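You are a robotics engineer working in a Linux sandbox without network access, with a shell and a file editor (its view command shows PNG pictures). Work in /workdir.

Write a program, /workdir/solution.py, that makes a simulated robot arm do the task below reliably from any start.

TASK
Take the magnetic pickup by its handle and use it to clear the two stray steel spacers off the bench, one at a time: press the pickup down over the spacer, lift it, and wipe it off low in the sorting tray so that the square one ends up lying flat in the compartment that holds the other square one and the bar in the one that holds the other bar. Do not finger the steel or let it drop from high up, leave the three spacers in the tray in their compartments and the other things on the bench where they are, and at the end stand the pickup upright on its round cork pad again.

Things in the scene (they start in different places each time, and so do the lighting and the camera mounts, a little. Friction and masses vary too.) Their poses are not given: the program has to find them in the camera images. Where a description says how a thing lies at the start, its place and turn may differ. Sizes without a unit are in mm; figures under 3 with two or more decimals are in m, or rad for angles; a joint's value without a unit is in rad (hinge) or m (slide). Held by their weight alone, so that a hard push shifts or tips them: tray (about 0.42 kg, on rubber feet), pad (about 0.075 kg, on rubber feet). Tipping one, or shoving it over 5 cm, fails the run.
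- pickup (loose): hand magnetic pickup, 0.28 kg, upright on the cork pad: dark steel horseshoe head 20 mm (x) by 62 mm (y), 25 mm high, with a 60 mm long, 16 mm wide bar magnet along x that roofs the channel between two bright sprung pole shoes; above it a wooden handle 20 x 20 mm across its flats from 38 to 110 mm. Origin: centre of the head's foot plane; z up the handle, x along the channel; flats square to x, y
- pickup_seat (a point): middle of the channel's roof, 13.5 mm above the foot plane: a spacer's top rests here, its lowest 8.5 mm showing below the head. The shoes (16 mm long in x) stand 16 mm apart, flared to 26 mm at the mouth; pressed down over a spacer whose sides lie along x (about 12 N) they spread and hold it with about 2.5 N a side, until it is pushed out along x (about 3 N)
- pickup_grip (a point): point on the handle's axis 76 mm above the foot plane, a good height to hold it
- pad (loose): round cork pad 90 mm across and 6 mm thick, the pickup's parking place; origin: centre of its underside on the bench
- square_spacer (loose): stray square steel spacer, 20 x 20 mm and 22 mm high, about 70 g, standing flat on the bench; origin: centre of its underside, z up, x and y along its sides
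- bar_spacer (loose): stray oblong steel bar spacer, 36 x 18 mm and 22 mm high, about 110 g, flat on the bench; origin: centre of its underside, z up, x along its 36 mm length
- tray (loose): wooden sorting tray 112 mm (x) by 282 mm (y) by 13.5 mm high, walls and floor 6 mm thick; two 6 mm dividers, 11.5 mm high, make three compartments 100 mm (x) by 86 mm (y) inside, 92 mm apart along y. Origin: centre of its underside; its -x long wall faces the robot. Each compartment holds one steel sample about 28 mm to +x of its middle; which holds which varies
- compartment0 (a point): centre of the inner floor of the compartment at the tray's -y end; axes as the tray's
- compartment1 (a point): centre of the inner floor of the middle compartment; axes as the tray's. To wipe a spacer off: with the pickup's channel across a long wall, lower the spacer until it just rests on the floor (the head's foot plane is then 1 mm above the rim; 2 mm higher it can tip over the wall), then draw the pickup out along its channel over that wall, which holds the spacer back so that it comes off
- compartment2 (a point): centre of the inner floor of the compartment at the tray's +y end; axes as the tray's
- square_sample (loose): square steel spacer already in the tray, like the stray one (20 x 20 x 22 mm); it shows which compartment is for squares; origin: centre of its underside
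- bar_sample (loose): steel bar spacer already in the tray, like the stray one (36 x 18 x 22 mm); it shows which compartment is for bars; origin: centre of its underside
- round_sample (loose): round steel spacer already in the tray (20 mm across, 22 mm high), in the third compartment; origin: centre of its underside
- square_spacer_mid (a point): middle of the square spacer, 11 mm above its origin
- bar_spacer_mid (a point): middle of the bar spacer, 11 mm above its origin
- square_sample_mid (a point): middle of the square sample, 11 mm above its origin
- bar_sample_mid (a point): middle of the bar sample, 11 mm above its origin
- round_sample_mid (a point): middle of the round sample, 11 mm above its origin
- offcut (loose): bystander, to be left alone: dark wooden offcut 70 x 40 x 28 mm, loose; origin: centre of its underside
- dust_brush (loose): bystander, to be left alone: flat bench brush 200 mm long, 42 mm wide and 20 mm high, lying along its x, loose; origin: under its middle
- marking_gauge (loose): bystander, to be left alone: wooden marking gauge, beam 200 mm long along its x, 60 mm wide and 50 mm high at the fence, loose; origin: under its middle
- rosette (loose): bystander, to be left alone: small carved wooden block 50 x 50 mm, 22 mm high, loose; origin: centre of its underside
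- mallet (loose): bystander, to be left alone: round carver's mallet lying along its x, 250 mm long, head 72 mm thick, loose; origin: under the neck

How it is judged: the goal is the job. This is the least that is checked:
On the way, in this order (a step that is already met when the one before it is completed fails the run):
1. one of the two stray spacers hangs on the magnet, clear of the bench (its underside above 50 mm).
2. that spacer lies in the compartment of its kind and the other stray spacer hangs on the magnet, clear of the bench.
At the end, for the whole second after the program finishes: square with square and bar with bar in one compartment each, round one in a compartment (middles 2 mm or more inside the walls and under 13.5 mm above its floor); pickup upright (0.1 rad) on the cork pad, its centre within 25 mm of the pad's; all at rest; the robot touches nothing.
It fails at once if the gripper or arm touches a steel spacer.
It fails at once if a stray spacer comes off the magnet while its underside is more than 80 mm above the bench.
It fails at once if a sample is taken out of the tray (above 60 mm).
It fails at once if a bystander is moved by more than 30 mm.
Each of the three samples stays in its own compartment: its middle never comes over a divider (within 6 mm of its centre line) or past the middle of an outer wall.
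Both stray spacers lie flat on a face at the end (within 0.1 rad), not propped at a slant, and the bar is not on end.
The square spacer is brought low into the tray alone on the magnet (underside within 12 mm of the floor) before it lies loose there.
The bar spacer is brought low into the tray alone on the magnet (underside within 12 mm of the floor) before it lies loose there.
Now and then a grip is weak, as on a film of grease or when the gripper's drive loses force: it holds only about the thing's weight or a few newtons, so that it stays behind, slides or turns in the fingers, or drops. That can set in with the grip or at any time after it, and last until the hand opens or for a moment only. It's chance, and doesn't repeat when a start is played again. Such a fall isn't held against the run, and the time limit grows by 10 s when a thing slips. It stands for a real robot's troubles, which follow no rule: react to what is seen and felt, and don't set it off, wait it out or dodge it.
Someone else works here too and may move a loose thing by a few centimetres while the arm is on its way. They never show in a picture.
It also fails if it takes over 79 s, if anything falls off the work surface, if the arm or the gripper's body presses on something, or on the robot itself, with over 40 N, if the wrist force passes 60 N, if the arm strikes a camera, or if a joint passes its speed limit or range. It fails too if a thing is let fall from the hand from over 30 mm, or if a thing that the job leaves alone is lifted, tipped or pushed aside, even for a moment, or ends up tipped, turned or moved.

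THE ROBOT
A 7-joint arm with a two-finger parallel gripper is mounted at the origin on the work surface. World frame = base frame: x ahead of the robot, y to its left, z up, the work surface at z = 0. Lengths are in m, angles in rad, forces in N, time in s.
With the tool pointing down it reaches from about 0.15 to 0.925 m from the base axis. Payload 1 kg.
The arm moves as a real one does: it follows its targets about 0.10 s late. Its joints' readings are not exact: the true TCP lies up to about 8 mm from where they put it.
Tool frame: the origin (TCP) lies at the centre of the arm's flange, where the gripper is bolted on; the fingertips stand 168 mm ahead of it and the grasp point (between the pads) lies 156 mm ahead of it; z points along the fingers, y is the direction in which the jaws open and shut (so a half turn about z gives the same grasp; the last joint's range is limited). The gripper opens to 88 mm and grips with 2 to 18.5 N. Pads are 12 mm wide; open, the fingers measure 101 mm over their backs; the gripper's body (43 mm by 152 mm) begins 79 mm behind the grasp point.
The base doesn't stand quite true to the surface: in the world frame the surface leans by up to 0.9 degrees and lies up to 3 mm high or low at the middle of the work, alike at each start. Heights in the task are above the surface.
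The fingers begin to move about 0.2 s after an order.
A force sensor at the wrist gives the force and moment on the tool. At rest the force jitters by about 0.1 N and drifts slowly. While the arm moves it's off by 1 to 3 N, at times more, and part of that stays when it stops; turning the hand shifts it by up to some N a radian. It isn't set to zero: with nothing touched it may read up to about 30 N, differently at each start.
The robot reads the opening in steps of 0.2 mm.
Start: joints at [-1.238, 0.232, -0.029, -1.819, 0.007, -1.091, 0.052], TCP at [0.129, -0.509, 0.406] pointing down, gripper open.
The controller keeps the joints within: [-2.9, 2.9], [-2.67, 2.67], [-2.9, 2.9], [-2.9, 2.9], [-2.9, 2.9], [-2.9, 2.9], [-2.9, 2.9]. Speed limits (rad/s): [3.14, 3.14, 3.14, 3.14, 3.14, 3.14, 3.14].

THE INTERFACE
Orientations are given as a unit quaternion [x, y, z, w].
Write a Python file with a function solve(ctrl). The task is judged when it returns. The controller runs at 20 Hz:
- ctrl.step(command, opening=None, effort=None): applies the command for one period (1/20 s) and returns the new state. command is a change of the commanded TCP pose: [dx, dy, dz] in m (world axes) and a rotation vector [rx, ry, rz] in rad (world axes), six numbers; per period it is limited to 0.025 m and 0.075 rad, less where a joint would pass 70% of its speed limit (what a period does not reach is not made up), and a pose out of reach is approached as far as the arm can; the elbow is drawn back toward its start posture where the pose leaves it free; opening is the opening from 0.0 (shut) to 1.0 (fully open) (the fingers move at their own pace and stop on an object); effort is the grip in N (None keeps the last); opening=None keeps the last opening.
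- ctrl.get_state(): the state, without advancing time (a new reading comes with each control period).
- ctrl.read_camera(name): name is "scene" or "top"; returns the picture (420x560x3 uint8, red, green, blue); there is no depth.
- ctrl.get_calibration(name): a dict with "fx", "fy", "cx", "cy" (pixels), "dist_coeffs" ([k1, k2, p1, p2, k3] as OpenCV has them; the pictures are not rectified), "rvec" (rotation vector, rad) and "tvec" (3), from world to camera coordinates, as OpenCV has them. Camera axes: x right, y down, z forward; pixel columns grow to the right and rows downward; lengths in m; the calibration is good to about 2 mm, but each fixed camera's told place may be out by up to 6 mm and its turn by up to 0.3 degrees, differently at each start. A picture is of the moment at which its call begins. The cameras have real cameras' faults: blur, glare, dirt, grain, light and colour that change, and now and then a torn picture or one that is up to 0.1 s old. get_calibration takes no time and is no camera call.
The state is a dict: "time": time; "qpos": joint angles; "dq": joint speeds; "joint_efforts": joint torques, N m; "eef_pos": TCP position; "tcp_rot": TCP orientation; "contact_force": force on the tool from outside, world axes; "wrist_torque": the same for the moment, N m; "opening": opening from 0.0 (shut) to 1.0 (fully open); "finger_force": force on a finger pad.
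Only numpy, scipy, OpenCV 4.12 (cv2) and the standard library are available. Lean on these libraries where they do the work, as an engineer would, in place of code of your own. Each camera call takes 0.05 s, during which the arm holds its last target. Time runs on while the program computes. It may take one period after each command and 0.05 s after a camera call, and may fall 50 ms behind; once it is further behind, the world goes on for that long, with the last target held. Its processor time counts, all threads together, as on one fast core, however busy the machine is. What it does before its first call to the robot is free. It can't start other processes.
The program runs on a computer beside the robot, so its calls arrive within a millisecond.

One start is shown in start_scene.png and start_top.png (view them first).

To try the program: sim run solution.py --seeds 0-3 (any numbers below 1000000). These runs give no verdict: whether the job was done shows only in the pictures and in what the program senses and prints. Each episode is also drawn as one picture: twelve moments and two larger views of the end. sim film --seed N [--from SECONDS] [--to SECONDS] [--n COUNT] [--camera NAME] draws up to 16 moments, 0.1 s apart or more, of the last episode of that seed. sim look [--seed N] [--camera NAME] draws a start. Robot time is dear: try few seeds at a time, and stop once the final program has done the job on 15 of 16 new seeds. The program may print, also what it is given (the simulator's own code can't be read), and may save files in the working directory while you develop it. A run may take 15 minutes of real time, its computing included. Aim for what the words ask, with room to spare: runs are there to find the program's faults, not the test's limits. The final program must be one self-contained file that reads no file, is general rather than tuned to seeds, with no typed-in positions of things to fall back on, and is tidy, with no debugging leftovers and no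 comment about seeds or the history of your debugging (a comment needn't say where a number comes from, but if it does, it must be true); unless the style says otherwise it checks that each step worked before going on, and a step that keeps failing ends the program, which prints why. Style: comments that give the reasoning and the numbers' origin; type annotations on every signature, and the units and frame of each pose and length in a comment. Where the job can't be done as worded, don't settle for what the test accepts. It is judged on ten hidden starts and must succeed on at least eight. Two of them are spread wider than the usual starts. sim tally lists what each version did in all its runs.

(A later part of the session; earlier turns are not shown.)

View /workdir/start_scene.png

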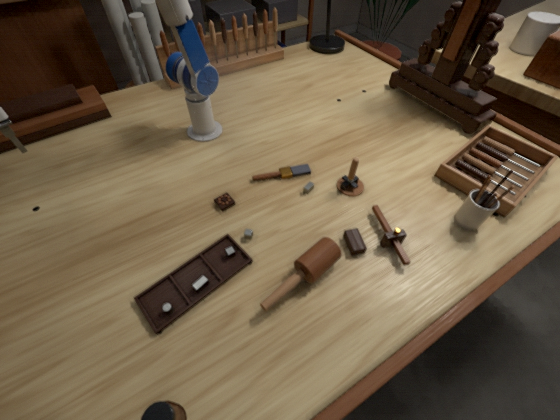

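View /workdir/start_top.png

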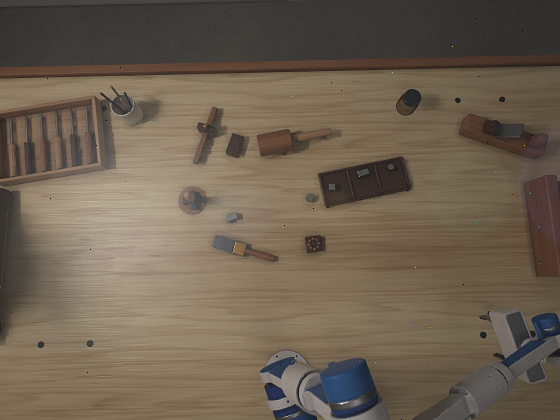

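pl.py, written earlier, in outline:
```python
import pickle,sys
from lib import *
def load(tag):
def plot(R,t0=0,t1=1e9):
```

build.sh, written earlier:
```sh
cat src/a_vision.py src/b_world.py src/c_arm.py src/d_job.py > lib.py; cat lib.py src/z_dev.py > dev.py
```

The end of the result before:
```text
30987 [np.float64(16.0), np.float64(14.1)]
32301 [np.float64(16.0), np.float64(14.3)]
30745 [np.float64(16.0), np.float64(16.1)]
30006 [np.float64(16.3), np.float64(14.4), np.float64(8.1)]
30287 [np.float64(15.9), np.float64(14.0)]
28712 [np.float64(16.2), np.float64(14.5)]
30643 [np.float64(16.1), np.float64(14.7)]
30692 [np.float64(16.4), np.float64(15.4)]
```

```bash
cd /workdir; sed -i 's/^PERCHED = .*/PERCHED = 0.0155  # m, foot plane above the bench where the shoes first bore on a spacer in trials (14 to 16 mm)/' src/d_job.py; sh build.sh; sim run dev.py --seeds 7-9 > out.txt; grep -v -E "hand shift|0.6 s  DBG|DBG tray now" out.txt | sed 's/array//g; s/np.float64//g' | cut -c1-170
```

```text
seed 7: ran (59.23 s, 6.58 s of it while the program computed)
  peaks (forces smoothed over 0.04 s; joint_speed as a share of its limit): {'wrist_N': 9.4, 'joint_speed': 0.51}
  printed:
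    tag 28712
      0.6 s  survey: done
      6.6 s  DBG pickup now [ 0.0005 -0.0003] merit 0.81 dyaw 0.04
      9.7 s  DBG seat [ 2.3 -0.3] merit 0.64
      9.7 s  take_pickup: done
     11.9 s  DBG seat [2.3 0.3] merit 0.77
     11.9 s  DBG square now [-0.0001 -0.0002] merit 0.80 dyaw 0.01 room 0.012
     12.9 FAULT weak
     13.8 s  DBG on top -0.0004 [0.01690866 0.01197632]
     15.1 s  DBG on top -0.0002 [3.32761029e-05 1.37674553e-02]
     16.2 s  DBG on top 0.0004 [-0.00996312 -0.00485049]
     20.4 s  DBG press 0.0008 [-3.14727408e-01  3.40124869e-01  1.17326130e+01  1.01048642e-01
      1.82103545e-01 -5.58593011e-03]
     21.6 s  DBG seat [ 2.3 -3.7] merit 0.79
     21.6 s  pick: done
     23.0 s  DBG refind square []
     23.0 s  check_pick: done
     24.1 s  DBG seat [ 2.9 -4.2] merit 0.70
     24.1 s  DBG Lane(start=([ 0.47971216, -0.17535574]), yaw=(3.0657534878595025), stroke=0.033, rest=([ 0.47273229, -0.17482538]), room=0.012474968222469598) tilt -0.1
     27.1 s  DBG floor 0.0018787842984401906
     30.1 s  DBG seat [ 3.3 -4.3] merit 0.69
     30.1 s  wipe: done
     31.7 s  DBG left [ 0.0022 -0.0008] merit 0.80 dyaw -0.025
     31.7 s  check_wipe: done
     32.9 s  DBG seat [ 3.3 -4.9] merit 0.80
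     32.9 s  DBG bar now [ 0.0001 -0.0008] merit 0.79 dyaw 0.02 room 0.012
     35.9 s  DBG press 0.0013 [-1.74636773e+00 -1.67074372e-01  1.04550427e+01 -5.14705497e-03
      2.88557563e-01  1.08576149e-02]
     37.1 s  DBG seat [ 3.6 -4.7] merit 0.81
     37.1 s  pick: done
     38.6 s  DBG refind bar []
     38.6 s  check_pick: done
     39.1 FAULT drop
     39.4 s  wipe: the pads are 20 mm apart and press with 0 N
     39.9 s  DBG seat [ 3.  -0.7] merit 0.59
     39.9 s  DBG wide Seat(offset=([0.00826838, 0.01294903]), tilt=(0.22304560276145724), slide=(0.05471990288470882)) gain 0.52
     42.5 s  DBG refind [ 0.48153703 -0.17580897] 0.28
     42.5 s  recover: the pickup is not to be seen standing upright
     44.1 s  DBG pickup now [ 0.0099 -0.005 ] merit 0.34 dyaw -0.08
     45.7 s  DBG refind [ 0.48066125 -0.17892917] 0.28
     45.7 s  take_pickup: the pickup is not to be seen standing upright
     47.5 s  DBG pickup now [ 0.0093 -0.0051] merit 0.32 dyaw -0.03
     49.0 s  DBG refind [ 0.48074012 -0.17766991] 0.27
     49.0 s  take_pickup: the pickup is not to be seen standing upright
     52.0 s  DBG pickup now [ 0.0048 -0.0049] merit 0.32 dyaw 0.09
     53.5 s  DBG refind [ 0.48068687 -0.17684308] 0.30
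     53.5 s  take_pickup: the pickup is not to be seen standing upright
     55.8 s  DBG pickup now [ 0.0101 -0.0045] merit 0.34 dyaw -0.00
     57.4 s  DBG refind [ 0.48107361 -0.17797998] 0.28
     57.4 s  take_pickup: the pickup is not to be seen standing upright
     57.4 s  giving up: take_pickup failed 4 times
seed 8: ran (42.18 s, 3.82 s of it while the program computed)
  peaks (forces smoothed over 0.04 s; joint_speed as a share of its limit): {'wrist_N': 6.69, 'joint_speed': 0.26}; upsets: ['square_spacer was moved 16 mm at 12.1 s']
  printed:
    tag 30643
      0.6 s  survey: done
      6.2 s  DBG pickup now [-0.0001  0.0004] merit 0.86 dyaw 0.04
      9.2 s  DBG seat [ 1.9 -1.2] merit 0.70
      9.2 s  take_pickup: done
      9.8 FAULT drop
     10.1 s  pick: the pads are 20 mm apart and press with 0 N
     10.5 s  DBG seat [-15.1  -5. ] merit 0.23
     10.5 s  DBG wide Seat(offset=([0.01652762, 0.01106917]), tilt=(0.04300871561368366), slide=(0.06263007150819717)) gain 0.91
     13.1 s  DBG refind [0.47223582 0.03792337] 0.41
     13.1 s  recover: the pickup is not to be seen standing upright
     14.7 s  DBG pickup now [-0.0002 -0.0001] merit 0.48 dyaw -0.01
     17.4 s  take_pickup: the pads are 21 mm apart and press with 18 N
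     17.8 s  DBG seat [0.9 0.3] merit 0.65
     21.7 s  recover: done
     22.9 s  DBG pickup now [0.0038 0.0023] merit 0.52 dyaw -0.10
     25.5 s  take_pickup: the pads are 21 mm apart and press with 18 N
     26.0 s  DBG seat [1.7 0.6] merit 0.70
     29.5 s  recover: done
     30.7 s  DBG pickup now [0.0053 0.0013] merit 0.54 dyaw -0.11
     33.3 s  take_pickup: the pads are 21 mm apart and press with 18 N
     33.8 s  DBG seat [1.1 0.2] merit 0.71
     37.3 s  recover: done
     38.5 s  DBG pickup now [0.0054 0.0008] merit 0.54 dyaw -0.12
     40.9 s  take_pickup: no good grip on the handle's flats: 21 mm, 17 N
     40.9 s  giving up: take_pickup failed 4 times
seed 9: ran (78.79 s, 6.14 s of it while the program computed)
  peaks (forces smoothed over 0.04 s; joint_speed as a share of its limit): {'wrist_N': 10.01, 'joint_speed': 0.52}; upsets: ['square_spacer was moved 22 mm at 5.4 s']
  printed:
    tag 30692
      0.6 s  survey: done
      6.7 s  DBG pickup now [ 0.0004 -0.0001] merit 0.84 dyaw 0.02
      9.7 s  DBG seat [ 3.1 -0.2] merit 0.73
      9.7 s  take_pickup: done
     11.1 s  DBG seat [0.8 0.3] merit 0.79
     11.1 s  DBG square now [ 0.0013 -0.0155] merit 0.22 dyaw -0.26 room 0.012
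     12.5 s  DBG refind square [(([-0.01922276, -0.01033473]), 0.6994671879564023)]
     12.5 s  pick: the square spacer is not where it was
     13.8 s  DBG seat [1.  0.8] merit 0.81
     13.8 s  DBG square now [-0.0009  0.0006] merit 0.80 dyaw 0.09 room 0.012
     16.9 s  DBG press 0.0003 [-1.59325543e+00 -1.84996524e-01  1.17274090e+01 -3.49756238e-02
      2.84431745e-01 -3.45816841e-03]
     18.2 s  DBG seat [0.7 0.8] merit 0.82
     18.2 s  pick: done
     18.4 FAULT blip
     18.7 s  check_pick: the pads are 20 mm apart and press with 0 N
     19.1 s  DBG seat [8.2 6.6] merit 0.86
     19.1 s  DBG wide Seat(offset=([ 0.00223157, -0.00200424]), tilt=(0.011263661856081329), slide=(0.008000000000000007)) gain 0.04
     22.6 s  recover: done
     24.4 s  DBG refind square []
     24.4 s  check_pick: done
     25.4 s  DBG pickup now [-0.0024 -0.0014] merit 0.51 dyaw -0.00
     28.0 s  take_pickup: the pads are 20 mm apart and press with 15 N
     28.4 s  DBG seat [4.2 1. ] merit 0.39
     28.4 s  DBG wide Seat(offset=([-0.00301002,  0.00024155]), tilt=(0.021929012450534625), slide=(0.064)) gain 0.87
     29.2 s  recover: done
     30.0 s  DBG pickup now [ 0.0016 -0.0009] merit 0.52 dyaw -0.02
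     33.0 s  DBG seat [0.9 2.6] merit 0.86
     33.0 s  take_pickup: done
     35.5 s  DBG seat [0.8 2.3] merit 0.76
     35.5 s  DBG Lane(start=([ 0.54201996, -0.36160335]), yaw=(3.2301765322274347), stroke=0.033, rest=([ 0.53504741, -0.36222263]), room=0.010568567069162671) tilt 1.3
     38.4 s  DBG floor 0.0007375978579323844
     41.5 s  DBG seat [1.  1.5] merit 0.78
     41.5 s  wipe: done
     43.2 s  DBG left [ 0.0004 -0.0003] merit 0.86 dyaw -0.044
     43.2 s  check_wipe: done
     45.8 s  DBG seat [0.4 3. ] merit 0.87
     45.8 s  DBG bar now [-0.0004  0.0001] merit 0.82 dyaw 0.00 room 0.012
     49.8 s  DBG press -0.0042 None
     51.1 s  DBG seat [-0.2 -3. ] merit 0.74
     51.1 s  DBG wide Seat(offset=([ 0.00521183, -0.00263542]), tilt=(0.06976741687309096), slide=(-0.008)) gain -0.01
     51.1 s  pick: done
     52.7 s  DBG refind bar []
     52.7 s  check_pick: done
     54.7 s  DBG seat [4.2 1.7] merit 0.76
     54.7 s  DBG Lane(start=([ 0.54041369, -0.26423551]), yaw=(3.2301765322274347), stroke=0.041, rest=([ 0.53344114, -0.26485478]), room=0.014271518456058618) tilt 0.2
     58.1 s  DBG floor -0.003987821067343508
     61.7 s  DBG seat [2.9 2.2] merit 0.75
     61.7 s  wipe: done
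     63.3 s  DBG left [ 0.0013 -0.0006] merit 0.84 dyaw -0.026
     63.3 s  check_wipe: done
     63.9 FAULT drop
     64.1 s  park: the pads are 20 mm apart and press with 0 N
     64.6 s  DBG seat [-11.7   7.9] merit 0.53
     64.6 s  DBG wide Seat(offset=([ 0.01433316, -0.03310999]), tilt=(0.06708154078586287), slide=(0.050908359760319086)) gain 0.67
     67.0 s  DBG refind [0.51171173 0.12163273] 0.53
     67.0 s  recover: done
     68.6 s  DBG pickup now [-0.0003 -0.0001] merit 0.55 dyaw 0.04
     71.6 s  DBG seat [ 0.2 -1.3] merit 0.72
     71.6 s  take_pickup: done
     73.3 s  DBG seat [-0.5  0. ] merit 0.77
     73.3 s  DBG pad now [ 0.0001 -0.0007] merit 0.82
     76.0 s  DBG pad 0.0007767451696321717
     77.4 s  DBG parked [-0.0011  0.0007] merit 0.81
     77.4 s  park: done
seed 7 drawn, picture: /workdir/pics/film_22_7.png
seed 8 drawn, picture: /workdir/pics/film_22_8.png
seed 9 drawn, picture: /workdir/pics/film_22_9.png
3 run
```

```bash
cd /workdir; cat > cr.py <<'E'
from pl import *
def view(items):
    out=[]
    for tag,t,xy in items:
        d,R=load(tag); s,P=min([p for p in d['pics'] if len(p[1])==2],key=lambda p:abs(p[0]['time']-t)); row=[]
        for n in ('top','scene'):
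            c=Camera(d['cal'][n],1);x,y=np.round(c.project(np.r_[xy,.04])).astype(int)-40
            I=cv2.resize(P[n][y:y+80,x:x+80],(480,480),interpolation=cv2.INTER_CUBIC);cv2.putText(I,f'{tag} %.1f'%s['time'],(3,18),0,.6,(255,255,255));row.append(I)
        out.append(np.vstack(row))
    cv2.imwrite('pics/v.png',np.hstack(out)[...,::-1])
if __name__=='__main__': view(eval(sys.argv[1]))
E
python3 cr.py "[('28712',42,(.48,-.177)),('30643',12.5,(.472,.038)),('30692',66,(.511,.121)),('30692',24,(.52,.15))]"; python3 pl.py 30692 17 58
```

View /workdir/pics/v.png

View /workdir/pics/pl.png

View /workdir/pics/cr.png

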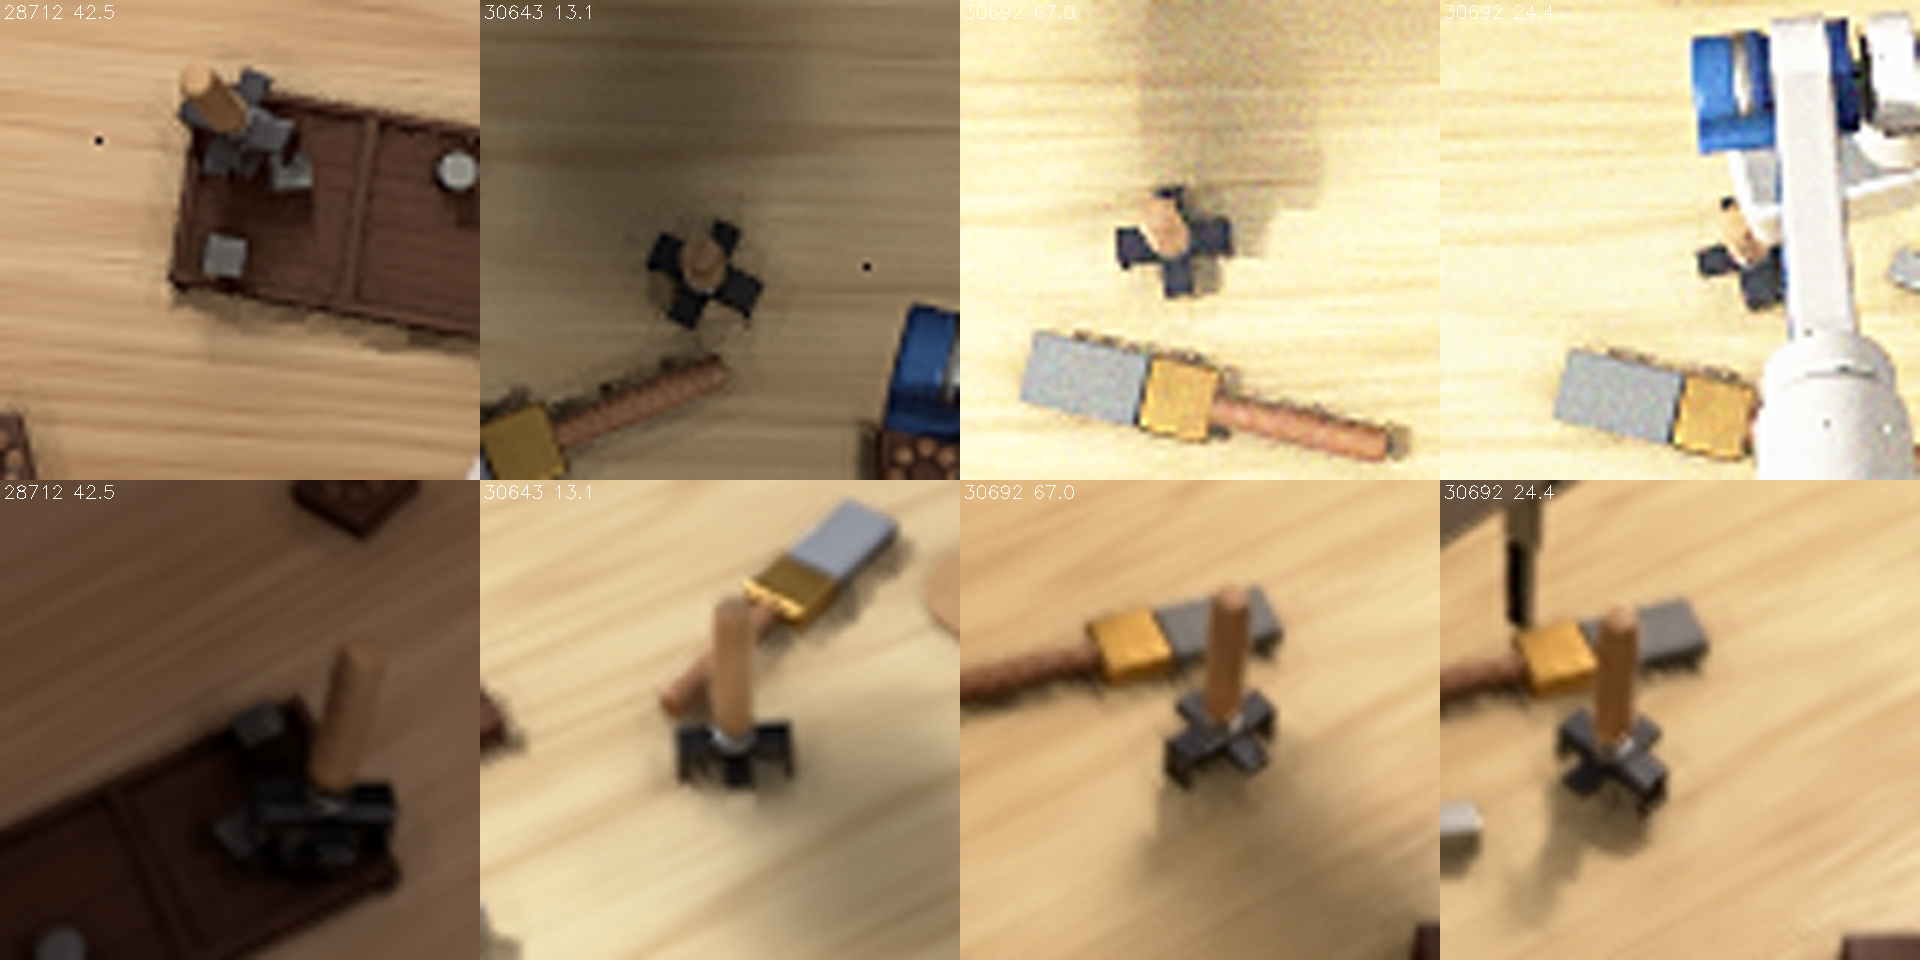

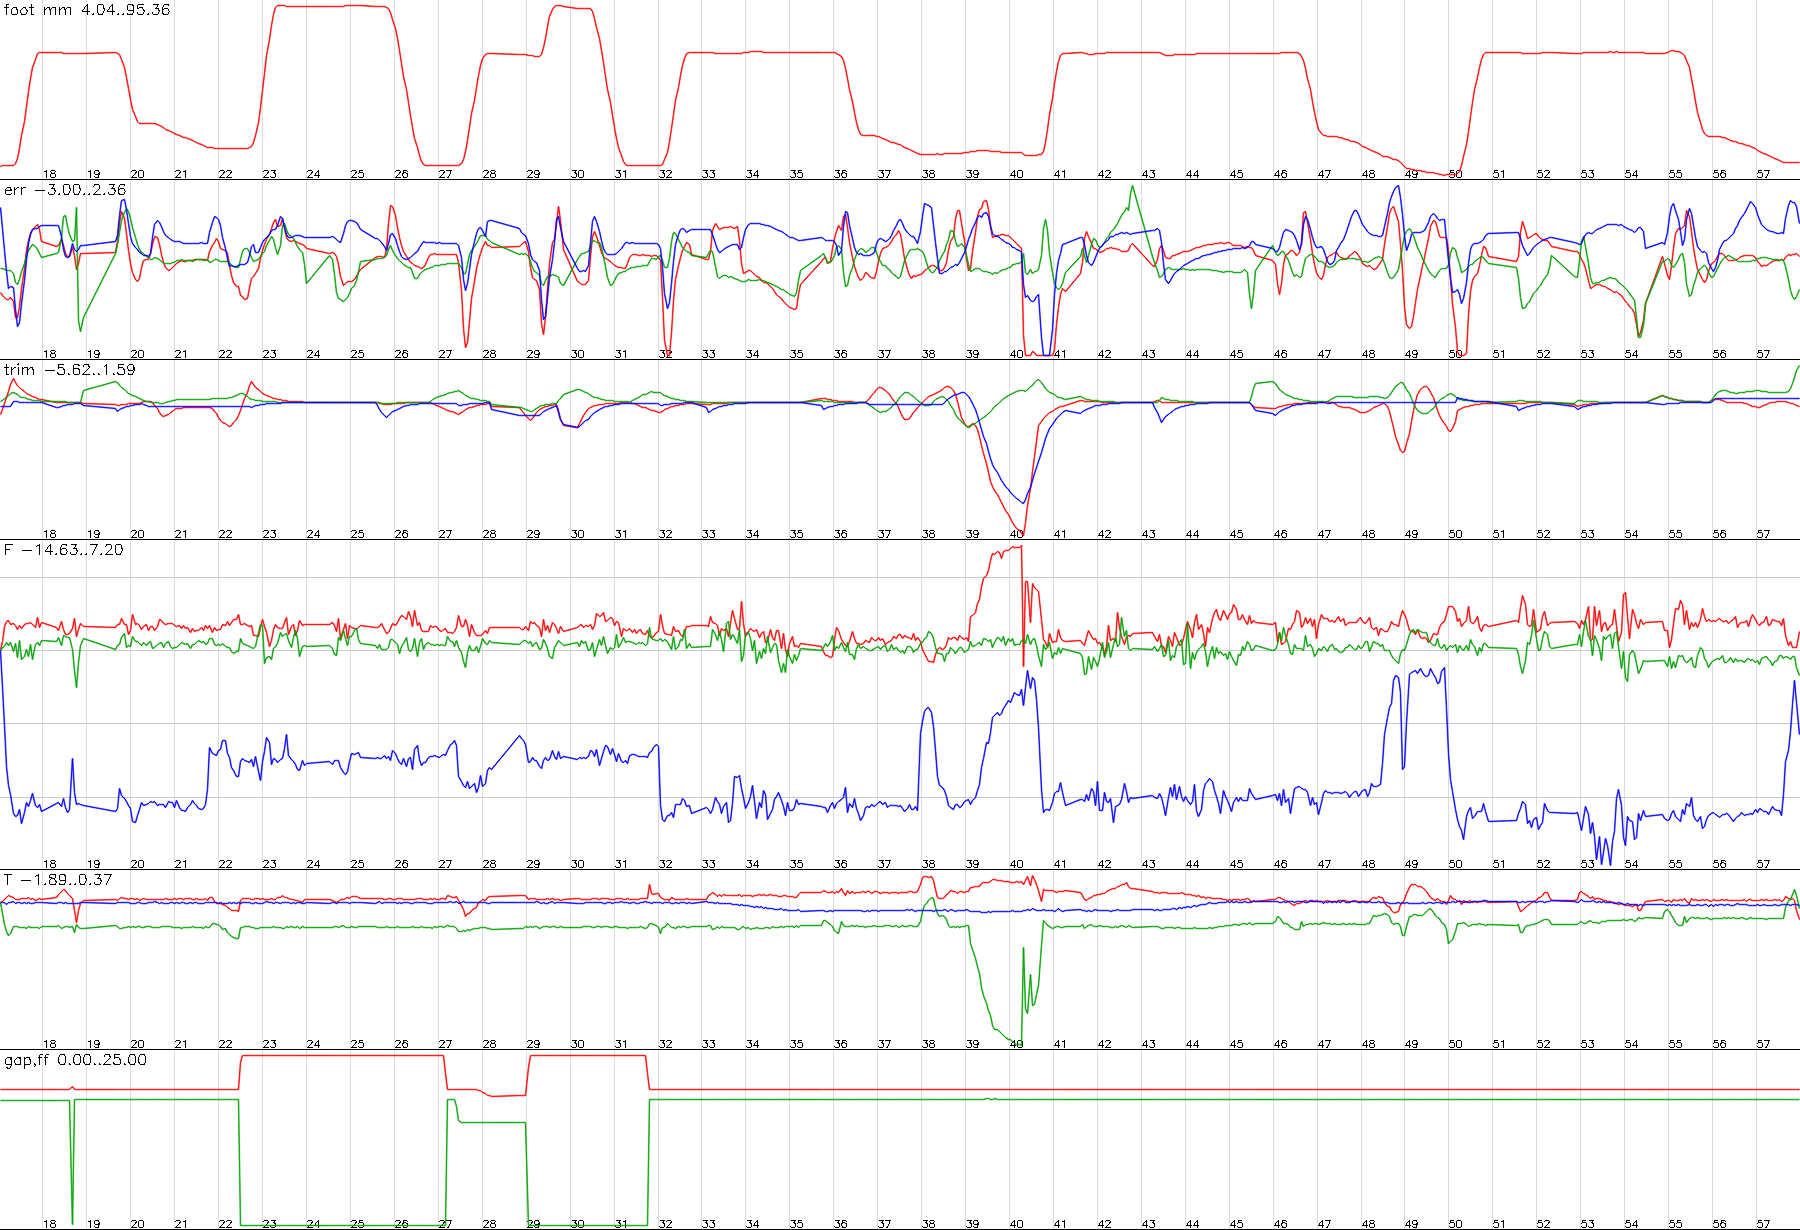

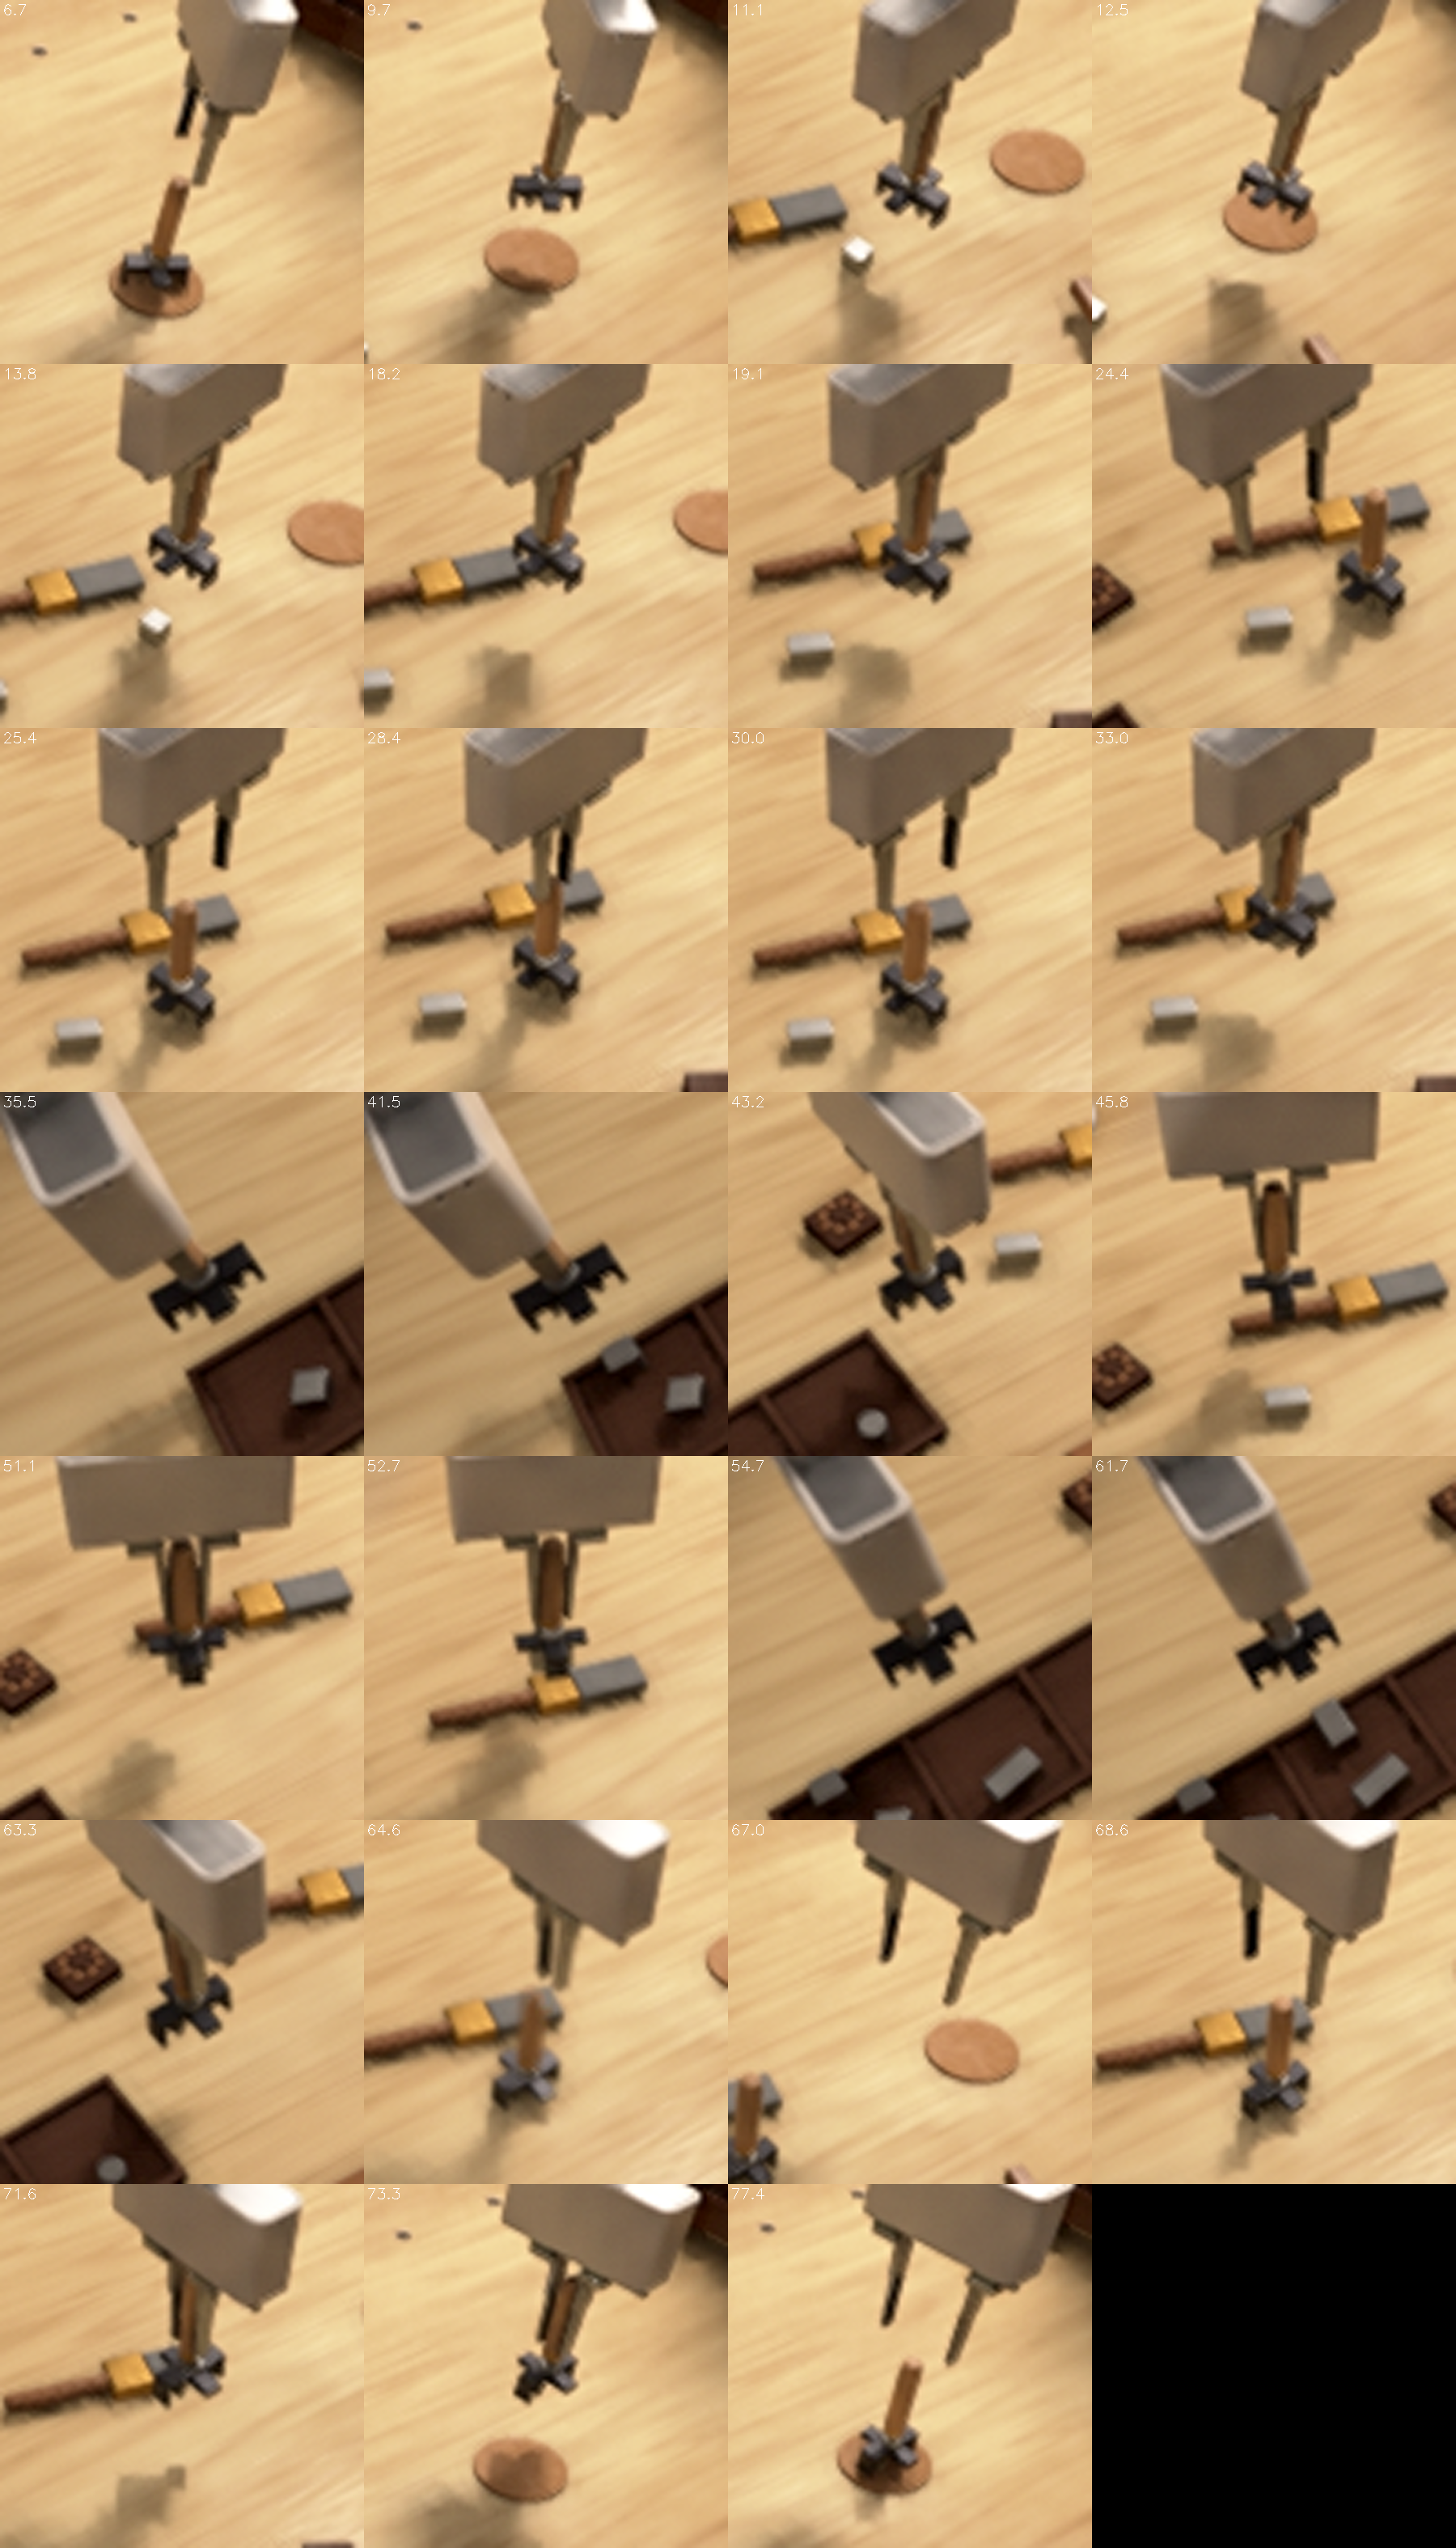

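```bash
cd /workdir; python3 pl.py 30643 13 41; python3 - <<'E'
from pl import *
np.set_printoptions(precision=2,suppress=True,linewidth=200)
d,R=load('30643')
for r in R[(R[:,0]>16.2)&(R[:,0]<17.6)]: print(np.r_[r[0],r[3]*1e3,r[4],r[5:8]-R[0,5:8],r[8:11]-R[0,8:11],r[11:13]])
E
```

View /workdir/pics/cr.png

```text
[16.23 46.59 -0.06  1.87  2.01  0.23 -0.16  0.06  0.   63.93  0.  ]
[16.27 46.6  -0.06  1.74  1.95  0.   -0.14  0.07 -0.01 60.03  0.  ]
[16.32 46.64 -0.06  1.85  1.9   0.29 -0.14  0.06 -0.01 52.44  0.  ]
[16.38 46.64 -0.06  1.69  2.14  0.24 -0.15  0.06 -0.01 43.77  0.  ]
[16.43 46.66 -0.06  1.56  2.04 -0.13 -0.15  0.06 -0.01 34.67  0.  ]
[16.48 46.68 -0.06  1.94  2.28  0.31 -0.2   0.1  -0.04 26.87  1.61]
[16.52 46.57 -0.06  3.11  1.5  -1.41 -0.33 -0.22 -0.02 22.54  9.76]
[16.57 46.35 -0.06  1.7   2.31 -2.17 -0.12  0.09 -0.   21.45 17.53]
[16.62 46.28 -0.06  1.67  2.09 -0.69 -0.2   0.12 -0.01 21.45 17.61]
[16.68 46.29 -0.06  1.58  2.   -1.21 -0.19  0.15 -0.01 21.45 17.59]
[16.73 46.3  -0.06  1.46  2.26 -0.94 -0.18  0.19 -0.01 21.45 17.6 ]
[16.77 46.32 -0.06  1.32  2.47 -1.71 -0.19  0.2  -0.02 21.45 17.58]
[16.82 46.51 -0.06  2.31  2.33 -3.02 -0.15  0.   -0.01 21.45 17.55]
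[16.88 47.4  -0.06  2.07  2.43 -3.64 -0.15  0.06 -0.01 21.45 17.55]
[16.93 50.02 -0.06  2.07  2.61 -3.04 -0.15  0.07 -0.   21.45 17.55]
[16.98 54.52 -0.06  1.76  2.39 -3.27 -0.16  0.07 -0.01 21.45 17.55]
[17.02 60.54 -0.06  1.77  2.23 -2.44 -0.16  0.06 -0.   21.45 17.55]
[17.07 67.53 -0.06  2.28  2.72 -2.34 -0.16  0.07 -0.01 21.45 17.55]
[17.12 74.97 -0.06  2.26  3.46 -2.67 -0.17  0.06 -0.01 21.45 17.55]
[17.18 82.45 -0.06  2.46  3.22 -2.22 -0.15  0.07 -0.01 21.45 17.55]
[17.23 89.77 -0.06  1.63  2.27 -1.85 -0.15  0.06 -0.01 21.45 17.55]
[17.27 96.72 -0.06  1.95  2.47 -2.36 -0.16  0.07 -0.01 21.45 17.55]
[ 17.32 103.04  -0.06   1.98   2.36  -2.11  -0.15   0.06  -0.    21.45  17.55]
[ 17.38 108.36  -0.06   1.87   2.83  -2.53  -0.16   0.08  -0.01  21.45  17.55]
[ 17.43 112.37  -0.06   2.42   2.15  -1.64  -0.15   0.08  -0.01  21.45  17.55]
[ 17.48 114.51  -0.06   1.85   1.73  -2.72  -0.16   0.05  -0.    21.45  17.55]
[ 17.52 114.98  -0.06   2.01   2.13  -2.91  -0.16   0.06  -0.01  21.45  17.55]
[ 17.57 114.96  -0.06   1.5    2.24  -2.95  -0.15   0.08   0.    21.45  17.55]
```

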